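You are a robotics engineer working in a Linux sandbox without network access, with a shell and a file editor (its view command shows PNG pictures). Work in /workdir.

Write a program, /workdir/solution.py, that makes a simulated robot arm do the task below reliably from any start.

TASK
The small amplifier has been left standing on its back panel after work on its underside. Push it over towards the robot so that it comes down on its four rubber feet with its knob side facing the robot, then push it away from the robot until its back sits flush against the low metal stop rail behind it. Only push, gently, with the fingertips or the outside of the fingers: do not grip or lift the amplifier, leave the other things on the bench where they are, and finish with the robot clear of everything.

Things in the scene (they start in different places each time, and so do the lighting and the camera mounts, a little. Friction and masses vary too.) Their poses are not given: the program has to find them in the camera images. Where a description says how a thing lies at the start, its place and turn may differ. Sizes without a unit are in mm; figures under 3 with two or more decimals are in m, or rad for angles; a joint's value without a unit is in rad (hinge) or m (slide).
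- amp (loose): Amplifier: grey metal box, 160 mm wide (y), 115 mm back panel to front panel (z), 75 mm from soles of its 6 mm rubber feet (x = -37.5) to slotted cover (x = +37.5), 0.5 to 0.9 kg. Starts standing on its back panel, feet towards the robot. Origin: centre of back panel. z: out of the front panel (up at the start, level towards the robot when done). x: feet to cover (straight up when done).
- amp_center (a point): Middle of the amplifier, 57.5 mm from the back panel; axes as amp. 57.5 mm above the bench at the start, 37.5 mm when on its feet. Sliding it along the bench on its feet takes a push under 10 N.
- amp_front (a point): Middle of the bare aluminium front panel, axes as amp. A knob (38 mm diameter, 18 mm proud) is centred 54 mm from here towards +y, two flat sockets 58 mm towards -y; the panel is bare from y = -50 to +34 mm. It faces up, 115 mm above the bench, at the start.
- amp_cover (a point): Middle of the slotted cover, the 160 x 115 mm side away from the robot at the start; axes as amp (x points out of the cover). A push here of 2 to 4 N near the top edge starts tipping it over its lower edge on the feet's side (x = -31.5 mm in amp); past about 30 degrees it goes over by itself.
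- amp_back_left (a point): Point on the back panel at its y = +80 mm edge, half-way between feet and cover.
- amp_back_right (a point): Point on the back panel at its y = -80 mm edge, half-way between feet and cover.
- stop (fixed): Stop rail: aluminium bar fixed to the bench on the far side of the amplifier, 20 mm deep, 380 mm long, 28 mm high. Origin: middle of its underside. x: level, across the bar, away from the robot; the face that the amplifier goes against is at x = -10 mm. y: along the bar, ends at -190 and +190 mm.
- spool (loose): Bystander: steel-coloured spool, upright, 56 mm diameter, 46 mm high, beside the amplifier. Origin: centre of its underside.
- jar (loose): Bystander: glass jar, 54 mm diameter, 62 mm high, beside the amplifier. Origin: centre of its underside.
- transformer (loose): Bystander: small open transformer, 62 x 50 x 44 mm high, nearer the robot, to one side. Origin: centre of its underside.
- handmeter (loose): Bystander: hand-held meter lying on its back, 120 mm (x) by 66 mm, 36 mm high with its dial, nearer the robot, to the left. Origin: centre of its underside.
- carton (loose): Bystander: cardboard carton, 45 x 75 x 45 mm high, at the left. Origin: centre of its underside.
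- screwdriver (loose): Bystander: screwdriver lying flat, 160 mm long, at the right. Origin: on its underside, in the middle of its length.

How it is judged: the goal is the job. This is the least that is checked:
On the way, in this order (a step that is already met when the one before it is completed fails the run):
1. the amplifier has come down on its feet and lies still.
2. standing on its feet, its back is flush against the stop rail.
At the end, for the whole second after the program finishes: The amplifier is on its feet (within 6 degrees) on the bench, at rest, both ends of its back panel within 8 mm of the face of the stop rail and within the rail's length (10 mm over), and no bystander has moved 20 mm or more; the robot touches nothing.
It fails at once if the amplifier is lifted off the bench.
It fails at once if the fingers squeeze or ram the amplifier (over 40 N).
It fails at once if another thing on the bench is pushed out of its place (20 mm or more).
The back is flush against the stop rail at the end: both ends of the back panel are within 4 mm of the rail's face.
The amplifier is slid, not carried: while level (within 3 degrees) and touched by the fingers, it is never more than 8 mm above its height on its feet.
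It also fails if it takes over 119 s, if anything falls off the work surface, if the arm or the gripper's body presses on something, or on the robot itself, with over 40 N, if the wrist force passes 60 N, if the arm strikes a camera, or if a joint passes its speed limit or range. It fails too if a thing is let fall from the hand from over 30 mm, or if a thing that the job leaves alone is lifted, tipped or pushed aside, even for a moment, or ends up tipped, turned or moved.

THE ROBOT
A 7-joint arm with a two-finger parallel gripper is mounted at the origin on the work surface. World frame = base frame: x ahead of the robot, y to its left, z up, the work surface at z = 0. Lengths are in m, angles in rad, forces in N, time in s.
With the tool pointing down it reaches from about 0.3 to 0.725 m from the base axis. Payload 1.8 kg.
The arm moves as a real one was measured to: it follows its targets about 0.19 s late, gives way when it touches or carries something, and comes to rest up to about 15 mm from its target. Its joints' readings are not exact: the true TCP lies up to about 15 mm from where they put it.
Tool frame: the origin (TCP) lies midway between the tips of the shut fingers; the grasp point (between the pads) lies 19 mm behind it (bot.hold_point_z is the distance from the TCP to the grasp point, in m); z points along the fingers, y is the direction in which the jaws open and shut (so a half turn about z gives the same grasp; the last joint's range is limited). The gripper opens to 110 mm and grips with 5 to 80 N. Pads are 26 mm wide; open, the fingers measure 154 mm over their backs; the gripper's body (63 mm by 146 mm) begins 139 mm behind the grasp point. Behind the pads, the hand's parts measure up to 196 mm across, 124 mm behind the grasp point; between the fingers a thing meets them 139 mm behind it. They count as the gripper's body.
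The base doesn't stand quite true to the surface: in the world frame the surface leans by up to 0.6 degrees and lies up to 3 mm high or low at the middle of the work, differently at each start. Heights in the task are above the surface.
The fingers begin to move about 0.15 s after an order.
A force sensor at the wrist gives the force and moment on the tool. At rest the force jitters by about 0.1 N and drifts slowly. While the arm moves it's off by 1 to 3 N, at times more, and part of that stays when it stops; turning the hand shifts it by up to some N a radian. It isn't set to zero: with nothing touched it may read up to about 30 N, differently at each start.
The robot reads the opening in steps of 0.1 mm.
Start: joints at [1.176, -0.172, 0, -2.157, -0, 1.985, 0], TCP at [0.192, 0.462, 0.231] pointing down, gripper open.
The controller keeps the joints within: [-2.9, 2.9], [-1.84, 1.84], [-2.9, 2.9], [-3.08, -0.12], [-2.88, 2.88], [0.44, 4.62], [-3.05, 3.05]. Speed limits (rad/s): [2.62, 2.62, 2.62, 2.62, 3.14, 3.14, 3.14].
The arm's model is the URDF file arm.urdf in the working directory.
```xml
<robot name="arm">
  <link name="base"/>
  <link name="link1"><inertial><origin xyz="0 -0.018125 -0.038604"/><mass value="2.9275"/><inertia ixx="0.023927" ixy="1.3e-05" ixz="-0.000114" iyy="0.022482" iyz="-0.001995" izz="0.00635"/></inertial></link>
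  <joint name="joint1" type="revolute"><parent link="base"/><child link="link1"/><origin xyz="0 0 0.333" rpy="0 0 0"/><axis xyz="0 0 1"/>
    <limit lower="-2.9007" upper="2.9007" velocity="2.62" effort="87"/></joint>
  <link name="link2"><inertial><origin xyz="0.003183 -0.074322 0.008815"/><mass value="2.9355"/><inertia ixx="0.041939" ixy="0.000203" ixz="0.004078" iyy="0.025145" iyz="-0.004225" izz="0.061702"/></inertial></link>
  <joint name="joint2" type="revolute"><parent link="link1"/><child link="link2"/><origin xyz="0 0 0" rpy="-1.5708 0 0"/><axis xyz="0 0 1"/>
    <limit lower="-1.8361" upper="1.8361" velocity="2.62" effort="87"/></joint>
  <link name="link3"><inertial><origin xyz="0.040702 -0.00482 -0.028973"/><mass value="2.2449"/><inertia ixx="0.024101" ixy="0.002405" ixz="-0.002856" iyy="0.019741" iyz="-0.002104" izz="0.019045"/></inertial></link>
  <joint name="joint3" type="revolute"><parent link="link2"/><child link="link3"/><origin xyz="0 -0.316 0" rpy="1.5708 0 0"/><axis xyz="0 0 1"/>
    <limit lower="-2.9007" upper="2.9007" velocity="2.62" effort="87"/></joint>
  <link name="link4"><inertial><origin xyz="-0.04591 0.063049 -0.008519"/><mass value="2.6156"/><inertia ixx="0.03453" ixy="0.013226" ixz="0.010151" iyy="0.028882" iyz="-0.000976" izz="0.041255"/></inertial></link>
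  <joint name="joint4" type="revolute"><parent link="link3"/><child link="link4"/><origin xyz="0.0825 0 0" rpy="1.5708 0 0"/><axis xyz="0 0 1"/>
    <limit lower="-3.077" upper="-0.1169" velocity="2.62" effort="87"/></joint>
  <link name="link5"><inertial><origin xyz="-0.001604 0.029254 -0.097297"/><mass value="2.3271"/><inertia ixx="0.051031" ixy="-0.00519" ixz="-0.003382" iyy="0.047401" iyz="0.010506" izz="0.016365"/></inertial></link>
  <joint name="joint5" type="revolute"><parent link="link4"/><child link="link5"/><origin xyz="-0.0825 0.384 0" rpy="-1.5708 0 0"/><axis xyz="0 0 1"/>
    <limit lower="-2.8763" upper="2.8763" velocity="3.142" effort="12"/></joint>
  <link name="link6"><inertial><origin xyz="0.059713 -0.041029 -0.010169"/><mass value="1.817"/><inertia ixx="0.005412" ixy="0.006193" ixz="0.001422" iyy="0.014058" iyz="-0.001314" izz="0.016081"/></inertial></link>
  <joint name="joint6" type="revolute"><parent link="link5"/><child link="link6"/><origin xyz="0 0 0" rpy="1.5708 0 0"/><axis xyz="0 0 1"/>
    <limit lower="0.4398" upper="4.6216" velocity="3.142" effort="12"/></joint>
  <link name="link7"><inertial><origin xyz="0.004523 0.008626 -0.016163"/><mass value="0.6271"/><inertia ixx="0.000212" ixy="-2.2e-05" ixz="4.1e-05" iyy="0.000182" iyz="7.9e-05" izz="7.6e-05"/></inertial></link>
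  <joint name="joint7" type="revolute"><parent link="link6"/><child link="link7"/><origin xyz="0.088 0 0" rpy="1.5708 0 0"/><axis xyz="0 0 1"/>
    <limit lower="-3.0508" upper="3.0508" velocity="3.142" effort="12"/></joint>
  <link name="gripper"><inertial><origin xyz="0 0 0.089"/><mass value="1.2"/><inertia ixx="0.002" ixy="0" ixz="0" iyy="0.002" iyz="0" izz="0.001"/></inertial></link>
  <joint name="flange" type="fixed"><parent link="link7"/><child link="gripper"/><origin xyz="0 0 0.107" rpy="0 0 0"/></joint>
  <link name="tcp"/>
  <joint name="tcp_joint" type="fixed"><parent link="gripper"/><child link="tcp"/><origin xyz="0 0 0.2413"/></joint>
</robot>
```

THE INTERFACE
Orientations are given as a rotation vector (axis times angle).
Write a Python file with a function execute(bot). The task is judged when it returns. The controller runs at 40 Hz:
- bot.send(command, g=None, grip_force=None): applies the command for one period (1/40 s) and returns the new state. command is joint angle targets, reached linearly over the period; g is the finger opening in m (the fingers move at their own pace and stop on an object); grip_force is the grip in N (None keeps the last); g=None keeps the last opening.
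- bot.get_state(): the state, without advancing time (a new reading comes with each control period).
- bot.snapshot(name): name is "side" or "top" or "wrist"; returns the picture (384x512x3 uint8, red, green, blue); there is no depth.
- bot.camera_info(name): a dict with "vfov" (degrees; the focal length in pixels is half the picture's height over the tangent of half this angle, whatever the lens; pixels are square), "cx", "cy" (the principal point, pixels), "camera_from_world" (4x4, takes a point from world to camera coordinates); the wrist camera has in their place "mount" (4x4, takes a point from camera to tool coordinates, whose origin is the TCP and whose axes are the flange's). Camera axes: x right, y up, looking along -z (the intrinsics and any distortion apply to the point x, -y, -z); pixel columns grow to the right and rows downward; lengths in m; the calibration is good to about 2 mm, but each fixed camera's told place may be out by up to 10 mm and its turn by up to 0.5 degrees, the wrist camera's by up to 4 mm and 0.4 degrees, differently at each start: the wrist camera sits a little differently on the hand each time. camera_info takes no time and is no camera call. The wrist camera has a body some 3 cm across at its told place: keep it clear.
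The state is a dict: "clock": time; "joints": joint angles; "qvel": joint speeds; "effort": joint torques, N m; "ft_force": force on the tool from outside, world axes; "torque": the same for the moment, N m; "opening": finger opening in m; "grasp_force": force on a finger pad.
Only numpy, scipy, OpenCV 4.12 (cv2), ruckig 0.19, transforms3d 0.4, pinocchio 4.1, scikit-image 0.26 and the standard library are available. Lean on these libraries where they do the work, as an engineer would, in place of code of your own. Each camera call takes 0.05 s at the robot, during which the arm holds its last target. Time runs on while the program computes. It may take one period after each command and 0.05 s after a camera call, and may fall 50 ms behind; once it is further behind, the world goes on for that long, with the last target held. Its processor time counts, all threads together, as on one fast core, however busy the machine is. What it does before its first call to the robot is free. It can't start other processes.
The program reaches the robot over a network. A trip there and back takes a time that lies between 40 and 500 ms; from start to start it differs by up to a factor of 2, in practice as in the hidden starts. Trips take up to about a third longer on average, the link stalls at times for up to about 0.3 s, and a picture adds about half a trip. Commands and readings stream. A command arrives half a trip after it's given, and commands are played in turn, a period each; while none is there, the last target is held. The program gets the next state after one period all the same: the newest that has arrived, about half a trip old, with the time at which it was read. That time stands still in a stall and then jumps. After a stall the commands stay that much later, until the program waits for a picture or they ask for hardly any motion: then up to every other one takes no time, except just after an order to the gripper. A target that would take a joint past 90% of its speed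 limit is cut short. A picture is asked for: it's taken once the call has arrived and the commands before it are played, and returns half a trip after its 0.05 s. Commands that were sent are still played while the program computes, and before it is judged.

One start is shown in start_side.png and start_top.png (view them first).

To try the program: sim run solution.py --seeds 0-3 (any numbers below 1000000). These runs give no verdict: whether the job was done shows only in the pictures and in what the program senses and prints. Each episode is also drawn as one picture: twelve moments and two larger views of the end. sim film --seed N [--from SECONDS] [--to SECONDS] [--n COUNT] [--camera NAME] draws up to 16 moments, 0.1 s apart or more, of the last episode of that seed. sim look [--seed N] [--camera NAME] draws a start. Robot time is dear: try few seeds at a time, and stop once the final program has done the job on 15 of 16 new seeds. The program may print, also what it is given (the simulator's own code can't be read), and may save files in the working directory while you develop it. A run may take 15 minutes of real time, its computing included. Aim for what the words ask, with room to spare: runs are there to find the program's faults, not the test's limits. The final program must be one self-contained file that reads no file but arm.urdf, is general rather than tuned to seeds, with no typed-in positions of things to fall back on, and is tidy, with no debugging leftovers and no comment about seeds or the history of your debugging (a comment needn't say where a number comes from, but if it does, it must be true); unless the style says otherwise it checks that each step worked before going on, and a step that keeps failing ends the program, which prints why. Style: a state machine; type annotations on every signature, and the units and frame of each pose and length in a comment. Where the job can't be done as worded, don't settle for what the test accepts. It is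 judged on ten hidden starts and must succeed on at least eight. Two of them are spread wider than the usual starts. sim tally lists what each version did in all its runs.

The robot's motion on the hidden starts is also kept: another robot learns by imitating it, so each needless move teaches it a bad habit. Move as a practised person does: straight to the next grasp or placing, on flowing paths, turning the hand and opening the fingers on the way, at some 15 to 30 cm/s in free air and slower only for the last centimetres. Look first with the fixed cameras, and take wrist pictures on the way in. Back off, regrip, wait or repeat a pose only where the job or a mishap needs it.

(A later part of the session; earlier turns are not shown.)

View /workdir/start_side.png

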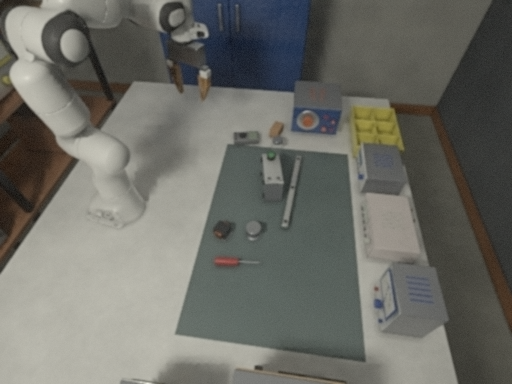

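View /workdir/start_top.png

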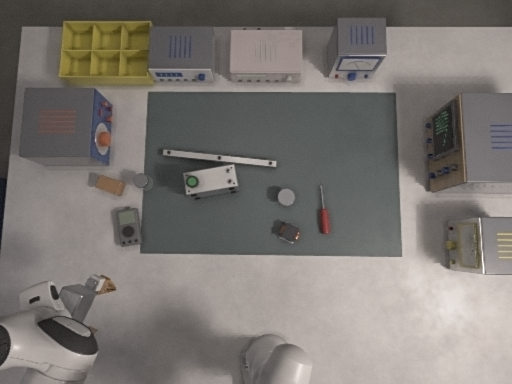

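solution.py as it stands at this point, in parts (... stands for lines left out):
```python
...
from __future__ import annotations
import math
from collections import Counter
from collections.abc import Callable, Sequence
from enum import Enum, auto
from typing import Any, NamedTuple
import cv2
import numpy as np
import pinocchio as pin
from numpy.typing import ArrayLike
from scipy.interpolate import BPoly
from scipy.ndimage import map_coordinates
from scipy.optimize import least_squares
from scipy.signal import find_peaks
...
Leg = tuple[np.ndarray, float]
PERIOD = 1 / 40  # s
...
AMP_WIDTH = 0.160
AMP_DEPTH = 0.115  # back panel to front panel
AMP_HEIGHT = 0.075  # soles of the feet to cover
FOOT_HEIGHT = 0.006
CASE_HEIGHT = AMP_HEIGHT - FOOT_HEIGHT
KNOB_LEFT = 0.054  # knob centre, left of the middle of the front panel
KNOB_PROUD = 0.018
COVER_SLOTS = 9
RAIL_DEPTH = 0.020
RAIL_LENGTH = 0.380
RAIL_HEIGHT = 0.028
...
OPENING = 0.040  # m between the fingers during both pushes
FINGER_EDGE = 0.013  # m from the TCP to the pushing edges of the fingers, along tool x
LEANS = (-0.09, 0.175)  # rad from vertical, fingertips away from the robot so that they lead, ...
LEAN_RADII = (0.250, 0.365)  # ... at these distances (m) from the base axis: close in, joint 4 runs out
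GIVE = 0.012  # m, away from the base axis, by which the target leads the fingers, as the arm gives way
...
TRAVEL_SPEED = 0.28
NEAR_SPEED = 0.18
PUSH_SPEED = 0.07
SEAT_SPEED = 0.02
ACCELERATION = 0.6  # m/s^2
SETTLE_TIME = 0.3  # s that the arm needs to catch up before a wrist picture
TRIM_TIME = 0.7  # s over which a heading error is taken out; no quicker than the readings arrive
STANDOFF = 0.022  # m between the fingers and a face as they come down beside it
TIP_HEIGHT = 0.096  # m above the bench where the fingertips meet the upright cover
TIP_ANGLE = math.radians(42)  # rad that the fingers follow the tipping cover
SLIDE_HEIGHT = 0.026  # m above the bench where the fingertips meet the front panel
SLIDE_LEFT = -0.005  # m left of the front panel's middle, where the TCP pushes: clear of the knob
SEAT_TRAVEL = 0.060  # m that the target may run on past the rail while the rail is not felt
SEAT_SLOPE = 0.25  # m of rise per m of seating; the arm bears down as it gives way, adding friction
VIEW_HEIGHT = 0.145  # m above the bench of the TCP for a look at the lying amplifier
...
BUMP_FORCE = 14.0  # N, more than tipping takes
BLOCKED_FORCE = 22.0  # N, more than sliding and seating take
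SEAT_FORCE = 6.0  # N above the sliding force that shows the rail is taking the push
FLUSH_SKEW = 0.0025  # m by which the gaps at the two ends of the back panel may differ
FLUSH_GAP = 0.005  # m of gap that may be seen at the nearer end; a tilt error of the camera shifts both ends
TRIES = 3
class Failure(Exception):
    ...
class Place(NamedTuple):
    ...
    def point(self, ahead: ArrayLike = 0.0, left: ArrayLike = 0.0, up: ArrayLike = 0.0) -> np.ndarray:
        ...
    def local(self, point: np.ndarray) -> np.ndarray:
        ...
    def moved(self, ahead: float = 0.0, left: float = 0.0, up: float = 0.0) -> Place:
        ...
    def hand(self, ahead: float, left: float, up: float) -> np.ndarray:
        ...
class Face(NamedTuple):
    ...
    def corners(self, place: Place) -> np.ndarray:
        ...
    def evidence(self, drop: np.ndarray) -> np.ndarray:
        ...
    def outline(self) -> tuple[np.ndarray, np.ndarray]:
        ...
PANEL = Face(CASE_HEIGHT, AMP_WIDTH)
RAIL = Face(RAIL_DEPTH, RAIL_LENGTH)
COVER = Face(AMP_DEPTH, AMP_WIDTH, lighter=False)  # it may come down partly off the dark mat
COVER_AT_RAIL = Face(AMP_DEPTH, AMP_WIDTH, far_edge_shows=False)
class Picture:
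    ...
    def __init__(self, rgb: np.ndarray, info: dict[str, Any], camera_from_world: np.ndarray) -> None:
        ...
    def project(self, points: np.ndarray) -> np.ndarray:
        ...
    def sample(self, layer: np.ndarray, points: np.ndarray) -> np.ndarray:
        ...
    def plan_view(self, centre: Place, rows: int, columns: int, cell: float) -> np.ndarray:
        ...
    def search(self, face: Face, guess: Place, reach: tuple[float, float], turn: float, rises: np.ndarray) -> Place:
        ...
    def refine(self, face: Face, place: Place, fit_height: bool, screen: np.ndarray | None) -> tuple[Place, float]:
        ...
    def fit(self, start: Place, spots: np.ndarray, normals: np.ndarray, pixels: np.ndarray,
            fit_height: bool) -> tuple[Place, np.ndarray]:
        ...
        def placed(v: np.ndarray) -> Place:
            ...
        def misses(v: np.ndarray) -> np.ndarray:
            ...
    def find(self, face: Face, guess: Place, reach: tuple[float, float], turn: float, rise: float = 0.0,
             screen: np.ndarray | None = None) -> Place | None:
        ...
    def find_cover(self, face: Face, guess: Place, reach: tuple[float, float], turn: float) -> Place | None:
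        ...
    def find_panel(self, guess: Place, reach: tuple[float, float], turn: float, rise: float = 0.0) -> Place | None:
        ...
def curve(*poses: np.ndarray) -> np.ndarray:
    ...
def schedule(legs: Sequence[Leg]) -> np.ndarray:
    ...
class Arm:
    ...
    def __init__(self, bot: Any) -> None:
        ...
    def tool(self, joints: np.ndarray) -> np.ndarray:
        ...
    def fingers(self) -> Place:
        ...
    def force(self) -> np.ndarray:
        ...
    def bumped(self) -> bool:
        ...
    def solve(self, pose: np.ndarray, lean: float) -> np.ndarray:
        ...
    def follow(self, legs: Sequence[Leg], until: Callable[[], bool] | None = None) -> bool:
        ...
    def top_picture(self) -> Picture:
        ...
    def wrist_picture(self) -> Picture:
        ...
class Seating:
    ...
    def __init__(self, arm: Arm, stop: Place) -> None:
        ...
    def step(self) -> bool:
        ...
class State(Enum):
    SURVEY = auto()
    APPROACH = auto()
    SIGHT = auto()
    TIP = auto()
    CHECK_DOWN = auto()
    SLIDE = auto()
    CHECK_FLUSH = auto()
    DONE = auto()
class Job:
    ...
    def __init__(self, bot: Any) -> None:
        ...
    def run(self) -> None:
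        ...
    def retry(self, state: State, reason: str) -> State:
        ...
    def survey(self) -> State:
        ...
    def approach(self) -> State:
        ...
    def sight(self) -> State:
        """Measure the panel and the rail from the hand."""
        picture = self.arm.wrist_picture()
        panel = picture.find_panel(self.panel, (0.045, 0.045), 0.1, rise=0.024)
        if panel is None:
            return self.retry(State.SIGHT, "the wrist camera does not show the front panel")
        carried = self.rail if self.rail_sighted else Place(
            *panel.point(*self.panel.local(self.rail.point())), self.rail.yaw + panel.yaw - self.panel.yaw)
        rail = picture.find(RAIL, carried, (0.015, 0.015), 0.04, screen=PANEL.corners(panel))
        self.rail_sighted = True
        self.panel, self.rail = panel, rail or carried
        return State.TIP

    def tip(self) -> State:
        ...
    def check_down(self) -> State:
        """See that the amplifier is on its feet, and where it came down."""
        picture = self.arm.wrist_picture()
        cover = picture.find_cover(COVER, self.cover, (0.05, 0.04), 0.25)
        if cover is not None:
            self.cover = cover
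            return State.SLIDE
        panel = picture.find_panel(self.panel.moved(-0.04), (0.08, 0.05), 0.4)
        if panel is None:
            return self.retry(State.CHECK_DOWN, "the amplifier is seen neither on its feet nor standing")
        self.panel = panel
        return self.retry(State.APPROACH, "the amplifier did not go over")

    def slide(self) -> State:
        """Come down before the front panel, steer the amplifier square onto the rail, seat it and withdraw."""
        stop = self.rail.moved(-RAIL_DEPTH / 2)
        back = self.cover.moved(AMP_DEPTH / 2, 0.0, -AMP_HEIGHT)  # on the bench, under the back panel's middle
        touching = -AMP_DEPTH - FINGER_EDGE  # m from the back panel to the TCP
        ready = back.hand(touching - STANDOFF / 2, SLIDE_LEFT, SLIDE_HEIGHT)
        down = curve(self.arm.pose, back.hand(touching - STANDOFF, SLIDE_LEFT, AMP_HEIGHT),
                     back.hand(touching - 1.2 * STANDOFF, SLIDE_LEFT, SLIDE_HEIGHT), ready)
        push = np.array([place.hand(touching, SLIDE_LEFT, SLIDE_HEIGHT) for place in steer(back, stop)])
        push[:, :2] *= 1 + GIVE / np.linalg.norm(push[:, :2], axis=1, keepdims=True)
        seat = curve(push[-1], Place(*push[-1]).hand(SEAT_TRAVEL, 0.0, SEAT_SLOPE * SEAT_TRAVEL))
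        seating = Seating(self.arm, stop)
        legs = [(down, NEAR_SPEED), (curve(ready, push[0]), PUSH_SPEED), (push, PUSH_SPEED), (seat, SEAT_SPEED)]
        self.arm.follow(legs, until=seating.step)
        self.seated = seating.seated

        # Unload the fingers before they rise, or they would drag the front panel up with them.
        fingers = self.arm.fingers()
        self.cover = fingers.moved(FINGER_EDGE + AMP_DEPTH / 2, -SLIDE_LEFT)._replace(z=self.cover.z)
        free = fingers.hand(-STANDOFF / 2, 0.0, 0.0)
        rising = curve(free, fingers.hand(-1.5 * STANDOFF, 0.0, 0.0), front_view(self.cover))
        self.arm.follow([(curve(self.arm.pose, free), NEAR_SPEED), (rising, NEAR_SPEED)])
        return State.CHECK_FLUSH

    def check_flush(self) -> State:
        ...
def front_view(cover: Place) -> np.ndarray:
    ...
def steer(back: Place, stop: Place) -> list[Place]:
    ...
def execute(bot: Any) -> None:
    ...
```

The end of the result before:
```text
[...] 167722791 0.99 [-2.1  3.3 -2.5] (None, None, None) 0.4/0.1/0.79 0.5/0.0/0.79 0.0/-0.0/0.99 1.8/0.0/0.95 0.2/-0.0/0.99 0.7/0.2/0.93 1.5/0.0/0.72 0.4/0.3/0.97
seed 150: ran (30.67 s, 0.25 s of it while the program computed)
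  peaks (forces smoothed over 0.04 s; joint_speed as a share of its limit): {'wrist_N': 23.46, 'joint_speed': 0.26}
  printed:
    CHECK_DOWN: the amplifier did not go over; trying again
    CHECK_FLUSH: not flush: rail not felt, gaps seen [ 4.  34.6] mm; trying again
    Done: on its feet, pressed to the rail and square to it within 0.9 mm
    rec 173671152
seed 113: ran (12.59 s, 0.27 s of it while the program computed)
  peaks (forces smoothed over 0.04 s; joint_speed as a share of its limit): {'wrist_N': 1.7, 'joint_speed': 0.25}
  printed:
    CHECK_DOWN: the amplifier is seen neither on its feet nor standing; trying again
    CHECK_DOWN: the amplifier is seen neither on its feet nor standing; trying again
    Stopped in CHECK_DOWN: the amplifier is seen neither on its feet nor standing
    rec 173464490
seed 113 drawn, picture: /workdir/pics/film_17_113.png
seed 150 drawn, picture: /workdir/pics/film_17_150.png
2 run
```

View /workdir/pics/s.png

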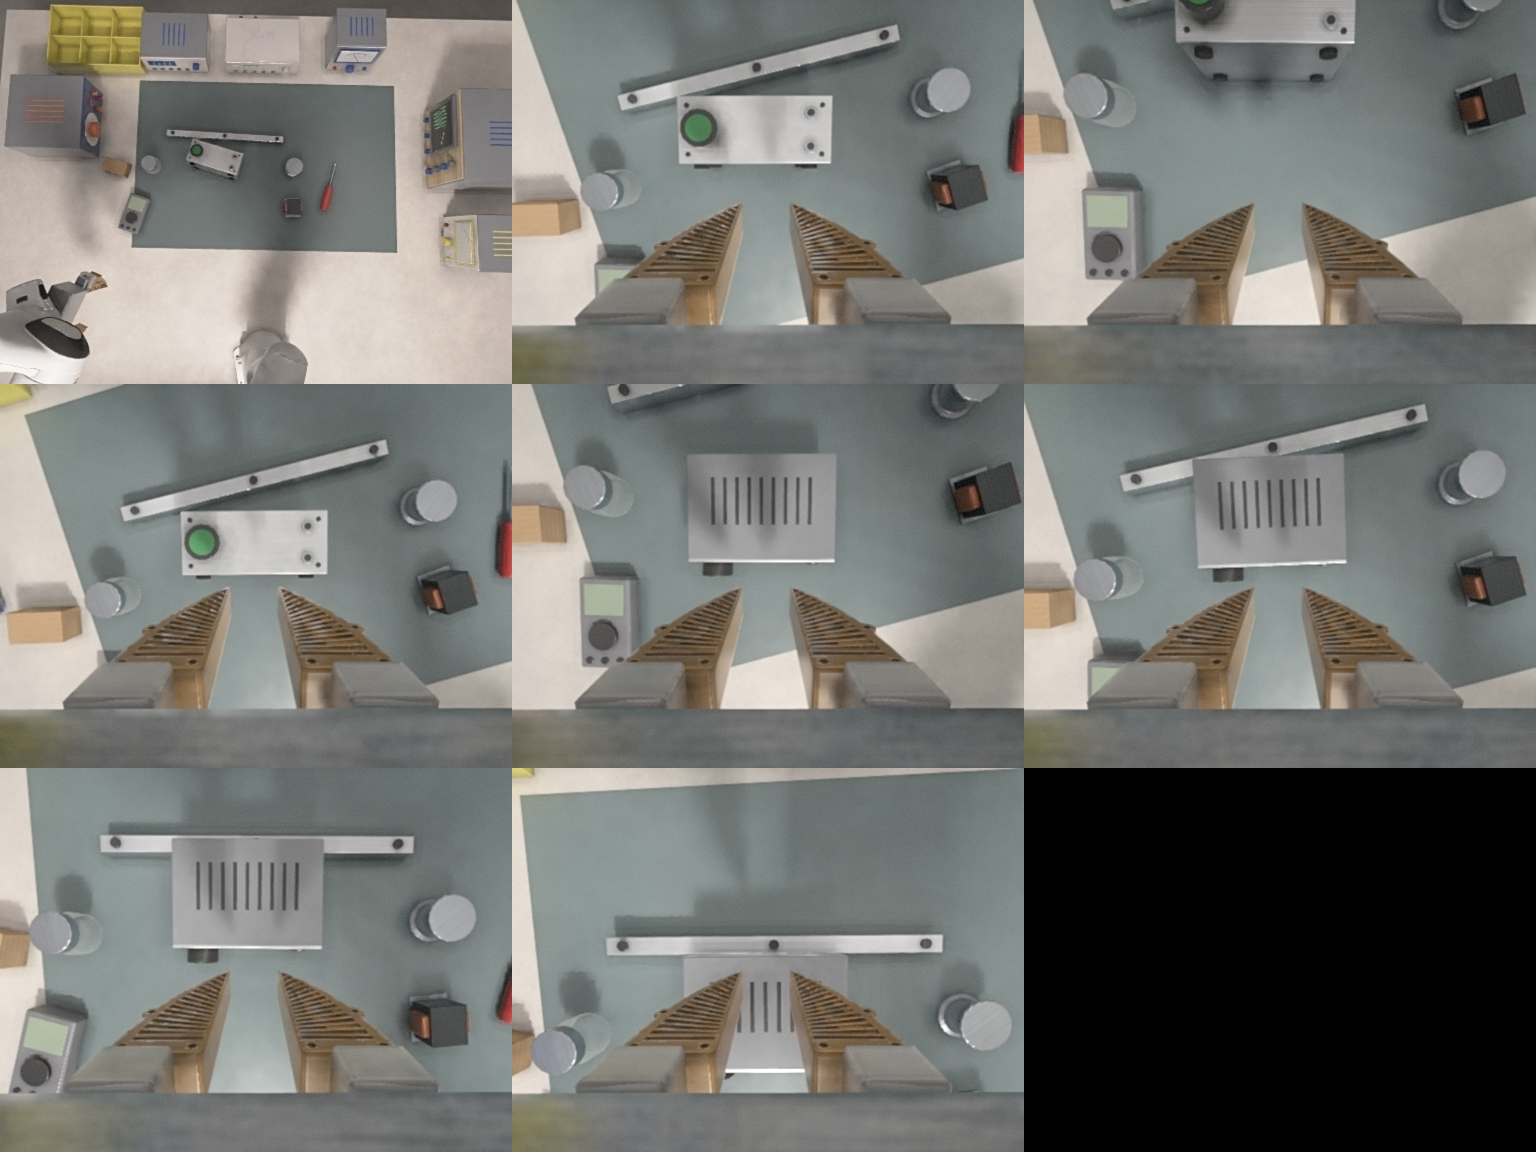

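```bash
cd /workdir; cat > dev/ed6.py <<'E'
s=open('solution.py').read()
a=s.index('        picture = self.arm.wrist_picture()\n        cover = picture.find_cover(COVER, ');b=s.index('    def slide(')
s=s[:a]+'''        for _ in range(2):  # a second look, in case it was still rocking
            picture = self.arm.wrist_picture()
            cover = picture.find_cover(COVER, self.cover, (0.05, 0.04), 0.25)
            if cover is not None:
                self.cover = cover
                return State.SLIDE
        # From here a standing amplifier is in full view only if it has slid towards the robot.
        self.panel = picture.find_panel(self.panel.moved(-0.06), (0.05, 0.05), 0.4) or self.panel
        return self.retry(State.APPROACH, "the amplifier is not seen on its feet")

'''+s[b:]
open('solution.py','w').write(s)
E
python dev/ed6.py; cat solution.py; awk 'length>120{print FILENAME": "FNR}' solution.py
```

```text
"""Tip the amplifier onto its feet, then slide it back until it is flush with the stop rail.

Both pushes are made with the outer edges of the two fingertips, held a little apart so that the
amplifier keeps the hand's heading. The top camera finds the things; the wrist camera then measures
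them relative to the hand, which cancels most of the error in the joint readings.

Units are m, rad, N and s. Poses are in the world (robot base) frame unless a comment says otherwise;
what the wrist camera measures is in the world frame as the joint readings give it.
"""
from __future__ import annotations

import math
from collections import Counter
from collections.abc import Callable, Sequence
from enum import Enum, auto
from typing import Any, NamedTuple

import cv2
import numpy as np
import pinocchio as pin
from numpy.typing import ArrayLike
from scipy.interpolate import BPoly
from scipy.ndimage import map_coordinates
from scipy.optimize import least_squares
from scipy.signal import find_peaks

# A hand pose is [x, y, z, yaw]: the TCP (m, world) and the heading of the tool's x axis (rad, world).
# A leg of a path is a run of hand poses, one per row, and the top speed along it (m/s).
Leg = tuple[np.ndarray, float]

PERIOD = 1 / 40  # s

# The things (m, in each thing's own frame).
AMP_WIDTH = 0.160
AMP_DEPTH = 0.115  # back panel to front panel
AMP_HEIGHT = 0.075  # soles of the feet to cover
FOOT_HEIGHT = 0.006
CASE_HEIGHT = AMP_HEIGHT - FOOT_HEIGHT
KNOB_LEFT = 0.054  # knob centre, left of the middle of the front panel
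KNOB_PROUD = 0.018
COVER_SLOTS = 9
RAIL_DEPTH = 0.020
RAIL_LENGTH = 0.380
RAIL_HEIGHT = 0.028

# The hand.
OPENING = 0.040  # m between the fingers during both pushes
FINGER_EDGE = 0.013  # m from the TCP to the pushing edges of the fingers, along tool x
LEANS = (-0.09, 0.175)  # rad from vertical, fingertips away from the robot so that they lead, ...
LEAN_RADII = (0.250, 0.365)  # ... at these distances (m) from the base axis: close in, joint 4 runs out
GIVE = 0.012  # m, away from the base axis, by which the target leads the fingers, as the arm gives way

# The moves (m, m/s).
TRAVEL_SPEED = 0.28
NEAR_SPEED = 0.18
PUSH_SPEED = 0.07
SEAT_SPEED = 0.02
ACCELERATION = 0.6  # m/s^2
SETTLE_TIME = 0.3  # s that the arm needs to catch up before a wrist picture
TRIM_TIME = 0.7  # s over which a heading error is taken out; no quicker than the readings arrive
STANDOFF = 0.022  # m between the fingers and a face as they come down beside it
TIP_HEIGHT = 0.096  # m above the bench where the fingertips meet the upright cover
TIP_ANGLE = math.radians(42)  # rad that the fingers follow the tipping cover
SLIDE_HEIGHT = 0.026  # m above the bench where the fingertips meet the front panel
SLIDE_LEFT = -0.005  # m left of the front panel's middle, where the TCP pushes: clear of the knob
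SEAT_TRAVEL = 0.060  # m that the target may run on past the rail while the rail is not felt
SEAT_SLOPE = 0.25  # m of rise per m of seating; the arm bears down as it gives way, adding friction
VIEW_HEIGHT = 0.145  # m above the bench of the TCP for a look at the lying amplifier

# The checks.
BUMP_FORCE = 14.0  # N, more than tipping takes
BLOCKED_FORCE = 22.0  # N, more than sliding and seating take
SEAT_FORCE = 6.0  # N above the sliding force that shows the rail is taking the push
FLUSH_SKEW = 0.0025  # m by which the gaps at the two ends of the back panel may differ
FLUSH_GAP = 0.005  # m of gap that may be seen at the nearer end; a tilt error of the camera shifts both ends
TRIES = 3


class Failure(Exception):
    """The job cannot go on."""


class Place(NamedTuple):
    """A level frame: origin (m, world) and heading of its 'ahead' axis (rad about world z)."""

    x: float
    y: float
    z: float
    yaw: float

    def point(self, ahead: ArrayLike = 0.0, left: ArrayLike = 0.0, up: ArrayLike = 0.0) -> np.ndarray:
        """Points (m, world) from coordinates in this frame (m)."""
        c, s = math.cos(self.yaw), math.sin(self.yaw)
        axes = np.broadcast_arrays(self.x + c * ahead - s * left, self.y + s * ahead + c * left, self.z + up)
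        return np.stack(axes, axis=-1)

    def local(self, point: np.ndarray) -> np.ndarray:
        """Coordinates in this frame (ahead, left, up; m) of a point (m, world)."""
        return pin.rpy.rpyToMatrix(0.0, 0.0, self.yaw).T @ (point - self.point())

    def moved(self, ahead: float = 0.0, left: float = 0.0, up: float = 0.0) -> Place:
        """This frame shifted along its own axes (m)."""
        return Place(*self.point(ahead, left, up), self.yaw)

    def hand(self, ahead: float, left: float, up: float) -> np.ndarray:
        """The hand pose with this heading and its TCP at these coordinates (m, this frame)."""
        return np.append(self.point(ahead, left, up), self.yaw)


class Face(NamedTuple):
    """A level rectangle that the cameras look for."""

    depth: float  # m, along its own 'ahead' axis
    width: float  # m, along its own 'left' axis
    far_edge_shows: bool = True
    lighter: bool = True  # whether it is sure to be lighter than what lies around it

    def corners(self, place: Place) -> np.ndarray:
        """Its corners (m, world) with its middle at place."""
        return place.point(np.array([1, 1, -1, -1]) * self.depth / 2, np.array([1, -1, -1, 1]) * self.width / 2)

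    def evidence(self, drop: np.ndarray) -> np.ndarray:
        """How much an outward drop in log lightness speaks for one of its edges."""
        return drop if self.lighter else np.maximum(drop, -0.7 * drop)

    def outline(self) -> tuple[np.ndarray, np.ndarray]:
        """Spots along the edges that show (m ahead and left of its middle) and their outward normals."""
        size = np.array([self.depth, self.width])
        spots, normals = [], []
        for normal in np.array([(-1, 0), (0, 1), (0, -1)] + ([(1, 0)] if self.far_edge_shows else [])):
            tangent = abs(normal[::-1])
            half_edge = size @ tangent / 2 - 0.005  # m, short of the corners
            for along in np.linspace(-half_edge, half_edge, max(3, round(half_edge / 0.003))):
                spots.append(normal * size / 2 + along * tangent)
                normals.append(normal)
        return np.array(spots), np.array(normals)


PANEL = Face(CASE_HEIGHT, AMP_WIDTH)
RAIL = Face(RAIL_DEPTH, RAIL_LENGTH)
COVER = Face(AMP_DEPTH, AMP_WIDTH, lighter=False)  # it may come down partly off the dark mat
COVER_AT_RAIL = Face(AMP_DEPTH, AMP_WIDTH, far_edge_shows=False)


class Picture:
    """A calibrated picture in which level rectangles of known size can be found."""

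    def __init__(self, rgb: np.ndarray, info: dict[str, Any], camera_from_world: np.ndarray) -> None:
        focal = rgb.shape[0] / 2 / math.tan(math.radians(info["vfov"]) / 2)  # pixels
        intrinsics = np.array([[focal, 0, info["cx"]], [0, focal, info["cy"]], [0, 0, 1]])
        self.projection = intrinsics @ np.diag([1, -1, -1]) @ camera_from_world[:3]
        red, green, blue = cv2.split(np.log(cv2.GaussianBlur(rgb.astype(np.float32), (0, 0), 0.7) + 10))
        self.lightness = red  # metal stands out best from the green mat in the red channel
        self.greenness = green - (red + blue) / 2

    def project(self, points: np.ndarray) -> np.ndarray:
        """Pixels (column, row) of points (m, world)."""
        rays = points @ self.projection[:, :3].T + self.projection[:, 3]
        return rays[..., :2] / rays[..., 2:]

    def sample(self, layer: np.ndarray, points: np.ndarray) -> np.ndarray:
        """A layer's values where the points (m, world) appear."""
        pixels = self.project(points)
        return map_coordinates(layer, [pixels[..., 1], pixels[..., 0]], order=1, mode="nearest")

    def plan_view(self, centre: Place, rows: int, columns: int, cell: float) -> np.ndarray:
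        """Lightness on a level grid (cell in m) reaching rows ahead of and columns left of centre, and back."""
        world_from_grid = np.zeros((4, 3))
        world_from_grid[:3, 0] = centre.point(left=cell) - centre.point()
        world_from_grid[:3, 1] = centre.point(ahead=cell) - centre.point()
        world_from_grid[:, 2] = np.append(centre.point(-rows * cell, -columns * cell), 1)
        return cv2.warpPerspective(self.lightness, self.projection @ world_from_grid, (2 * columns + 1, 2 * rows + 1),
                                   flags=cv2.INTER_LINEAR | cv2.WARP_INVERSE_MAP, borderMode=cv2.BORDER_REPLICATE)

    def search(self, face: Face, guess: Place, reach: tuple[float, float], turn: float, rises: np.ndarray) -> Place:
        """The best outline within reach (m ahead, left) and turn (rad) of guess, at one of the rises (m) above it."""
        cell, full_step = 0.0025, 0.10  # m; step in log lightness that counts as a whole edge
        half_r, half_c, reach_r, reach_c = (round(v / cell) for v in (face.depth / 2, face.width / 2, *reach))
        turns = np.linspace(-turn, turn, 2 * math.ceil(turn * face.width / (3 * cell)) + 1)
        best_score, best = -math.inf, guess
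        for centre in (guess._replace(z=guess.z + rise, yaw=guess.yaw + t) for rise in rises for t in turns):
            view = self.plan_view(centre, reach_r + half_r, reach_c + half_c, cell)
            ahead, leftward = (cv2.Sobel(view, -1, dx, 1 - dx, ksize=1) / full_step for dx in (0, 1))
            near, far = (cv2.blur(np.clip(face.evidence(drop), -1, 1), (2 * half_c - 1, 1))[:, half_c:-half_c]
                         for drop in (ahead[:-2 * half_r], -ahead[2 * half_r:]))
            right, left = (cv2.blur(np.clip(face.evidence(drop), -1, 1), (1, 2 * half_r - 1))[half_r:-half_r]
                           for drop in (leftward[:, :-2 * half_c], -leftward[:, 2 * half_c:]))
            if not face.far_edge_shows:
                far = near
            score = near + far + right + left + np.minimum(near, far) + np.minimum(right, left)
            row, column = np.unravel_index(np.argmax(score), score.shape)
            if score[row, column] > best_score:
                best_score = score[row, column]
                best = centre.moved((row - reach_r) * cell, (column - reach_c) * cell)
        return best

    def refine(self, face: Face, place: Place, fit_height: bool, screen: np.ndarray | None) -> tuple[Place, float]:
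        """Fit the outline to the edges near it. Also returns the share of the outline that lies on an edge."""
        spots, normals = face.outline()
        if screen is not None:
            polygon, pixels = self.project(screen).astype(np.float32), self.project(place.point(*spots.T))
            in_sight = [cv2.pointPolygonTest(polygon, tuple(pixel), True) < -8 for pixel in pixels]
            spots, normals = spots[in_sight], normals[in_sight]
        for band in (0.007, 0.004):  # m searched to either side of the outline
            offsets = np.linspace(-band, band, 41)
            probes = spots[:, None] + normals[:, None] * offsets[:, None]
            profiles = self.sample(self.lightness, place.point(probes[..., 0], probes[..., 1]))
            drops = face.evidence(profiles[:, :-4] - profiles[:, 4:])
            peak, strength = drops.argmax(axis=1), drops.max(axis=1)
            found = (peak > 0) & (peak < drops.shape[1] - 1) & (strength > 0.015)
            if found.mean() < 0.3:
                return place, 0.0
            around_peak = abs(np.arange(drops.shape[1]) - peak[:, None]) < 8
            weights = (np.clip(drops - 0.7 * strength[:, None], 0, None) * around_peak)[found]
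            edges = spots[found] + normals[found] * (weights @ offsets[2:-2] / weights.sum(axis=1))[:, None]
            pixels = self.project(place.point(*edges.T))
            place, misses = self.fit(place, spots[found], normals[found], pixels, fit_height)
        return place, float(np.sum(abs(misses) < 1.2) / len(spots))

    def fit(self, start: Place, spots: np.ndarray, normals: np.ndarray, pixels: np.ndarray,
            fit_height: bool) -> tuple[Place, np.ndarray]:
        """The place whose outline (spots in m, own frame) passes through the pixels, and the misses (pixels)."""
        def placed(v: np.ndarray) -> Place:
            return Place(v[0], v[1], v[3] if fit_height else start.z, v[2])

        def misses(v: np.ndarray) -> np.ndarray:
            on_edge = self.project(placed(v).point(*spots.T))
            tangent = self.project(placed(v).point(*(spots + 0.01 * normals[:, ::-1]).T)) - on_edge
            miss = pixels - on_edge
            return (tangent[:, 0] * miss[:, 1] - tangent[:, 1] * miss[:, 0]) / np.linalg.norm(tangent, axis=1)

        first = [start.x, start.y, start.yaw] + ([start.z] if fit_height else [])
        result = least_squares(misses, first, loss="cauchy", f_scale=0.5, x_scale=0.01, max_nfev=20)
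        return placed(result.x), result.fun

    def find(self, face: Face, guess: Place, reach: tuple[float, float], turn: float, rise: float = 0.0,
             screen: np.ndarray | None = None) -> Place | None:
        """The middle of a face within reach (m ahead, left) and turn (rad) of guess, or None.

        Its height is measured too if it may be off by rise (m). screen holds the corners (m, world) of
        something that may hide part of it.
        """
        rises = np.linspace(-rise, rise, 2 * math.ceil(rise / 0.008) + 1)
        place, share = self.refine(face, self.search(face, guess, reach, turn, rises), rise > 0, screen)
        return place if share > 0.5 else None

    def find_cover(self, face: Face, guess: Place, reach: tuple[float, float], turn: float) -> Place | None:
        """The middle of the upturned cover, known by its row of evenly spaced dark slots, or None."""
        cover = self.find(face, guess, reach, turn, rise=0.008)
        if cover is None:
            return None
        across = self.sample(self.lightness, cover.point(0.005, np.arange(-0.066, 0.066, 0.001)))
        slots, _ = find_peaks(-across, prominence=0.15)
        return cover if abs(len(slots) - COVER_SLOTS) <= 1 and np.std(np.diff(slots)) < 2 else None

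    def find_panel(self, guess: Place, reach: tuple[float, float], turn: float, rise: float = 0.0) -> Place | None:
        """The middle of the upturned front panel, known by its green knob, or None."""
        panel = self.find(PANEL, guess, reach, turn, rise)
        if panel is None:
            return None
        knob, bare = self.sample(self.greenness, np.array([panel.point(0, KNOB_LEFT, KNOB_PROUD), panel.point()]))
        return panel if knob - bare > 0.12 else None


def curve(*poses: np.ndarray) -> np.ndarray:
    """Hand poses along the Bezier curve that has these poses as its control points."""
    return BPoly(np.array(poses)[:, None], [0, 1])(np.linspace(0, 1, 60))


def schedule(legs: Sequence[Leg]) -> np.ndarray:
    """One hand pose per period along the legs: from rest to rest, without stopping between them."""
    poses = np.vstack([leg for leg, _ in legs])
    speeds = np.concatenate([np.full(len(leg), speed) for leg, speed in legs])
    steps = np.linalg.norm(np.diff(poses, axis=0) * [1, 1, 1, 0.1], axis=1)  # m; a radian counts as 0.1 m
< truncated lines 275-288 >
...r axis in poses.T])


class Arm:
    """Streams hand poses to the robot and reads its senses."""

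    def __init__(self, bot: Any) -> None:
        self.model = pin.buildModelFromUrdf("arm.urdf")
        self.data = self.model.createData()
        self.frame = self.model.getFrameId("tcp")
        self.bot = bot
        self.joints = np.array(bot.get_state()["joints"])  # rad, last target
        self.pose = self.fingers().hand(0.0, 0.0, 0.0)  # last hand pose sent
        self.lean = 0.0  # rad, last lean sent
        self.yaw_trim = 0.0  # rad added to the yaw of the poses in the current move
        self.rest_force = np.array(bot.get_state()["ft_force"])  # N, world, read with nothing touched

    def tool(self, joints: np.ndarray) -> np.ndarray:
        """World from tool (4x4, m) at these joint angles (rad)."""
        pin.framesForwardKinematics(self.model, self.data, np.asarray(joints))
        return self.data.oMf[self.frame].homogeneous.copy()

    def fingers(self) -> Place:
        """Where the newest joint readings put the TCP, heading square to the line of the fingertips."""
        tool = self.tool(self.bot.get_state()["joints"])
        return Place(*tool[:3, 3], math.atan2(tool[0, 1], -tool[1, 1]))

    def force(self) -> np.ndarray:
        """The contact force on the tool (N, world)."""
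        return self.bot.get_state()["ft_force"] - self.rest_force

    def bumped(self) -> bool:
        """Whether the tool has met more than tipping the amplifier takes."""
        return bool(np.linalg.norm(self.force()) > BUMP_FORCE)

    def solve(self, pose: np.ndarray, lean: float) -> np.ndarray:
        """Joint angles (rad) near the last target for a hand pose and lean (rad); the elbow stays up."""
        rotation = pin.rpy.rpyToMatrix(0.0, -lean, pose[3]) @ np.diag([1.0, -1.0, -1.0])
        lower, upper = self.model.lowerPositionLimit + 0.02, self.model.upperPositionLimit - 0.02
        joints = self.joints
        for _ in range(20):
            tool = self.tool(joints)
            error = np.r_[pose[:3] - tool[:3, 3], pin.log3(rotation @ tool[:3, :3].T)]
            if np.linalg.norm(error) < 1e-5:
                break
            jacobian = pin.computeFrameJacobian(self.model, self.data, joints, self.frame, pin.LOCAL_WORLD_ALIGNED)
            jacobian[:, 2] = 0
            step = jacobian.T @ np.linalg.solve(jacobian @ jacobian.T + 1e-5 * np.eye(6), error)
            joints = np.clip(joints + step, lower, upper)
        if np.linalg.norm(error[:3]) > 0.01:
            raise Failure(f"the hand cannot reach {np.round(pose[:3], 3)}")
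        return joints

    def follow(self, legs: Sequence[Leg], until: Callable[[], bool] | None = None) -> bool:
        """Move along the legs. Returns whether the move was cut short by until()."""
        poses = schedule(legs)
        leans = np.interp(np.hypot(poses[:, 0], poses[:, 1]), LEAN_RADII, LEANS)
        leans += (self.lean - leans[0]) * (1 + np.cos(np.linspace(0, math.pi, len(poses)))) / 2
        self.yaw_trim = 0.0
        for pose, lean in zip(poses, leans):
            self.pose, self.lean = pose + (0, 0, 0, self.yaw_trim), lean
            self.joints = self.solve(self.pose, lean)
            self.bot.send(self.joints, g=OPENING)
            if until is not None and until():
                return True
        return False

    def top_picture(self) -> Picture:
        """A picture from the fixed camera above the bench."""
        info = self.bot.camera_info("top")
        return Picture(self.bot.snapshot("top"), info, np.array(info["camera_from_world"]))

    def wrist_picture(self) -> Picture:
        """A picture from the hand once it has come to rest in free air; also zeroes the force."""
        for _ in range(round(SETTLE_TIME / PERIOD)):
            self.bot.send(self.joints)
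        rgb, info, state = self.bot.snapshot("wrist"), self.bot.camera_info("wrist"), self.bot.get_state()
        self.rest_force = np.array(state["ft_force"])
        return Picture(rgb, info, np.linalg.inv(self.tool(state["joints"]) @ info["mount"]))


class Seating:
    """Watches the slide: holds the hand square to the rail at the end and feels the amplifier meet it."""

    def __init__(self, arm: Arm, stop: Place) -> None:
        self.arm = arm
        self.stop = stop  # on the rail's near face
        self.forces: list[np.ndarray] = []  # N, world, one per period
        self.sliding: list[float] = []  # N towards the rail while sliding short of it
        self.seated = False

    def step(self) -> bool:
        """Call once a period. Returns whether to stop pushing."""
        fingers = self.arm.fingers()
        to_go = -self.stop.local(fingers.point())[0] - FINGER_EDGE - AMP_DEPTH  # m
        if to_go < 0.022:
            turn = np.clip(self.stop.yaw - fingers.yaw, -0.015, 0.015)  # rad
            self.arm.yaw_trim += turn * PERIOD / TRIM_TIME
        self.forces.append(self.arm.force())
        force = np.median(self.forces[-5:], axis=0)
        push = -float(force[:2] @ (math.cos(self.stop.yaw), math.sin(self.stop.yaw)))  # N
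        if 0.010 < to_go < 0.050:
            self.sliding.append(push)
        sliding = np.clip(np.median(self.sliding), 4.0, 14.0) if len(self.sliding) > 5 else 10.0  # N
        self.seated = bool(to_go < 0.010 and push > sliding + SEAT_FORCE)
        return self.seated or bool(np.linalg.norm(force) > BLOCKED_FORCE)


class State(Enum):
    SURVEY = auto()
    APPROACH = auto()
    SIGHT = auto()
    TIP = auto()
    CHECK_DOWN = auto()
    SLIDE = auto()
    CHECK_FLUSH = auto()
    DONE = auto()


class Job:
    """The state machine. Each handler does one step and returns the next state."""

    # The middles of the top faces, heading away from the robot (m, rad, world).
    panel: Place  # of the standing amplifier
    cover: Place  # of the amplifier on its feet
    rail: Place

    def __init__(self, bot: Any) -> None:
        self.arm = Arm(bot)
        self.setbacks: Counter[State] = Counter()
        self.rail_sighted = False  # whether the rail's place has been corrected from the hand
        self.seated = False  # whether the last slide ended with the rail felt
        self.state = State.SURVEY

    def run(self) -> None:
        handlers = {State.SURVEY: self.survey, State.APPROACH: self.approach, State.SIGHT: self.sight,
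                    State.TIP: self.tip, State.CHECK_DOWN: self.check_down, State.SLIDE: self.slide,
                    State.CHECK_FLUSH: self.check_flush}
        while self.state is not State.DONE:
            self.state = handlers[self.state]()

    def retry(self, state: State, reason: str) -> State:
        """Go back to a state, unless that has failed too often."""
        self.setbacks[state] += 1
        if self.setbacks[state] >= TRIES:
            raise Failure(reason)
        print(f"{self.state.name}: {reason}; trying again")
        return state

    def survey(self) -> State:
        """Find the standing amplifier anywhere in reach, and the rail behind it, with the top camera."""
        picture = self.arm.top_picture()
        middle_of_reach = Place(0.55, 0.0, AMP_DEPTH, 0.0)
        panel = picture.find_panel(middle_of_reach, (0.22, 0.36), 0.8)
        if panel is None:
            return self.retry(State.SURVEY, "the top camera shows no standing amplifier")
        rail = picture.find(RAIL, Place(panel.x + 0.13, panel.y, RAIL_HEIGHT, 0.0), (0.10, 0.15), 0.45)
        if rail is None:
            return self.retry(State.SURVEY, "the top camera shows no rail behind the amplifier")
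        self.panel, self.rail = panel, rail
        return State.APPROACH

    def approach(self) -> State:
        """Bring the hand over the near edge of the amplifier, where its camera sees past the fingers."""
        self.arm.follow([(curve(self.arm.pose, self.panel.hand(-0.055, 0.0, 0.075)), TRAVEL_SPEED)])
        return State.SIGHT

    def sight(self) -> State:
        """Measure the panel and the rail from the hand."""
        picture = self.arm.wrist_picture()
        panel = picture.find_panel(self.panel, (0.045, 0.045), 0.1, rise=0.024)
        if panel is None:
            return self.retry(State.SIGHT, "the wrist camera does not show the front panel")
        carried = self.rail if self.rail_sighted else Place(
            *panel.point(*self.panel.local(self.rail.point())), self.rail.yaw + panel.yaw - self.panel.yaw)
        rail = picture.find(RAIL, carried, (0.015, 0.015), 0.04, screen=PANEL.corners(panel))
        self.rail_sighted = True
        self.panel, self.rail = panel, rail or carried
        return State.TIP

    def tip(self) -> State:
        """Reach over the amplifier, draw the top of its cover towards the robot and go on to its front."""
        pivot = self.panel.moved(-CASE_HEIGHT / 2, 0.0, -AMP_DEPTH)  # on the edge that it tips over
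        arc = np.array([pivot.hand(CASE_HEIGHT * math.cos(a) - TIP_HEIGHT * math.sin(a) + FINGER_EDGE, 0.0,
                                   CASE_HEIGHT * math.sin(a) + TIP_HEIGHT * math.cos(a))
                        for a in np.linspace(0.0, TIP_ANGLE, 40)])
        behind = CASE_HEIGHT + FINGER_EDGE + STANDOFF  # m ahead of the pivot
        ready = pivot.hand(behind - 0.006, 0.0, TIP_HEIGHT)
        over = curve(self.arm.pose, pivot.hand(behind - 0.02, 0.0, AMP_DEPTH + 0.075),
                     pivot.hand(behind + 0.015, 0.0, AMP_DEPTH + 0.06), pivot.hand(behind + 0.015, 0.0, TIP_HEIGHT), ready)
        self.cover = pivot.moved(-FOOT_HEIGHT - AMP_DEPTH / 2, 0.0, AMP_HEIGHT)
        view = front_view(self.cover)
        onward = curve(arc[-1], arc[-1] + 20 * (arc[-1] - arc[-2]), view)
        legs = [(over, NEAR_SPEED), (curve(ready, arc[0]), PUSH_SPEED), (arc, PUSH_SPEED), (onward, NEAR_SPEED)]
        if self.arm.follow(legs, until=self.arm.bumped):
            above = self.arm.fingers()._replace(z=pivot.z).hand(0.0, 0.0, AMP_DEPTH + 0.1)
            self.arm.follow([(curve(self.arm.pose, above, above, view + (0, 0, 0.05, 0)), NEAR_SPEED)])
        return State.CHECK_DOWN

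    def check_down(self) -> State:
        """See that the amplifier is on its feet, and where it came down."""
        for _ in range(2):  # a second look, in case it was still rocking
            picture = self.arm.wrist_picture()
            cover = picture.find_cover(COVER, self.cover, (0.05, 0.04), 0.25)
            if cover is not None:
                self.cover = cover
                return State.SLIDE
        # From here a standing amplifier is in full view only if it has slid towards the robot.
        self.panel = picture.find_panel(self.panel.moved(-0.06), (0.05, 0.05), 0.4) or self.panel
        return self.retry(State.APPROACH, "the amplifier is not seen on its feet")

    def slide(self) -> State:
        """Come down before the front panel, steer the amplifier square onto the rail, seat it and withdraw."""
        stop = self.rail.moved(-RAIL_DEPTH / 2)
        back = self.cover.moved(AMP_DEPTH / 2, 0.0, -AMP_HEIGHT)  # on the bench, under the back panel's middle
        touching = -AMP_DEPTH - FINGER_EDGE  # m from the back panel to the TCP
        ready = back.hand(touching - STANDOFF / 2, SLIDE_LEFT, SLIDE_HEIGHT)
        down = curve(self.arm.pose, back.hand(touching - STANDOFF, SLIDE_LEFT, AMP_HEIGHT),
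                     back.hand(touching - 1.2 * STANDOFF, SLIDE_LEFT, SLIDE_HEIGHT), ready)
        push = np.array([place.hand(touching, SLIDE_LEFT, SLIDE_HEIGHT) for place in steer(back, stop)])
        push[:, :2] *= 1 + GIVE / np.linalg.norm(push[:, :2], axis=1, keepdims=True)
        seat = curve(push[-1], Place(*push[-1]).hand(SEAT_TRAVEL, 0.0, SEAT_SLOPE * SEAT_TRAVEL))
        seating = Seating(self.arm, stop)
        legs = [(down, NEAR_SPEED), (curve(ready, push[0]), PUSH_SPEED), (push, PUSH_SPEED), (seat, SEAT_SPEED)]
        self.arm.follow(legs, until=seating.step)
        self.seated = seating.seated

        # Unload the fingers before they rise, or they would drag the front panel up with them.
        fingers = self.arm.fingers()
        self.cover = fingers.moved(FINGER_EDGE + AMP_DEPTH / 2, -SLIDE_LEFT)._replace(z=self.cover.z)
        free = fingers.hand(-STANDOFF / 2, 0.0, 0.0)
        rising = curve(free, fingers.hand(-1.5 * STANDOFF, 0.0, 0.0), front_view(self.cover))
        self.arm.follow([(curve(self.arm.pose, free), NEAR_SPEED), (rising, NEAR_SPEED)])
        return State.CHECK_FLUSH

    def check_flush(self) -> State:
        """Measure both ends of the back panel against the rail."""
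        picture = self.arm.wrist_picture()
        cover = picture.find_cover(COVER_AT_RAIL, self.cover, (0.04, 0.05), 0.5)
        if cover is None:
            return self.retry(State.CHECK_FLUSH, "the wrist camera does not show the cover")
        guess = self.rail._replace(z=cover.z - AMP_HEIGHT + RAIL_HEIGHT)
        rail = picture.find(RAIL, guess, (0.015, 0.015), 0.04, screen=COVER.corners(cover))
        if rail is None:
            return self.retry(State.CHECK_FLUSH, "the wrist camera does not show the rail")
        self.cover, self.rail = cover, rail
        ends = np.array([rail.local(corner) for corner in COVER.corners(cover)[:2]])  # m, rail's frame
        gaps = -ends[:, 0] - RAIL_DEPTH / 2  # m
        if not self.seated or gaps.min() > FLUSH_GAP or np.ptp(gaps) > FLUSH_SKEW:
            felt = "felt" if self.seated else "not felt"
            return self.retry(State.SLIDE, f"not flush: rail {felt}, gaps seen {np.round(gaps * 1000, 1)} mm")
        if abs(ends[:, 1]).max() > RAIL_LENGTH / 2:
            raise Failure("the amplifier is against the rail but sticks out past its end")
        print(f"Done: on its feet, pressed to the rail and square to it within {np.ptp(gaps) * 1000:.1f} mm")
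        return State.DONE


def front_view(cover: Place) -> np.ndarray:
    """The hand pose above and before the lying amplifier from which the whole cover is seen."""
    return cover.hand(-AMP_DEPTH / 2 - FINGER_EDGE - STANDOFF, SLIDE_LEFT, VIEW_HEIGHT - AMP_HEIGHT)


def steer(back: Place, stop: Place) -> list[Place]:
    """Places of the back panel's middle on its way to the rail's face (stop).

    It moves along its own heading, like a wheel, and is square to the rail before it gets there.
    """
    gap = max(-stop.local(back.point())[0], 0.001)  # m
    skew = back.yaw - stop.yaw  # rad
    turning = min(gap, max(0.75 * gap, abs(skew) * AMP_WIDTH))  # m of the gap spent turning
    course, step = [back], gap / 100
    for covered in step * np.arange(1, 101):
        yaw = stop.yaw + skew * max(0.0, 1 - covered / turning)
        course.append(course[-1]._replace(yaw=yaw).moved(step / math.cos(yaw - stop.yaw)))
    return course


def execute(bot: Any) -> None:
    cv2.setNumThreads(1)
    job = Job(bot)
    try:
        job.run()
    except Failure as failure:
        print(f"Stopped in {job.state.name}: {failure}")
solution.py: 477
```

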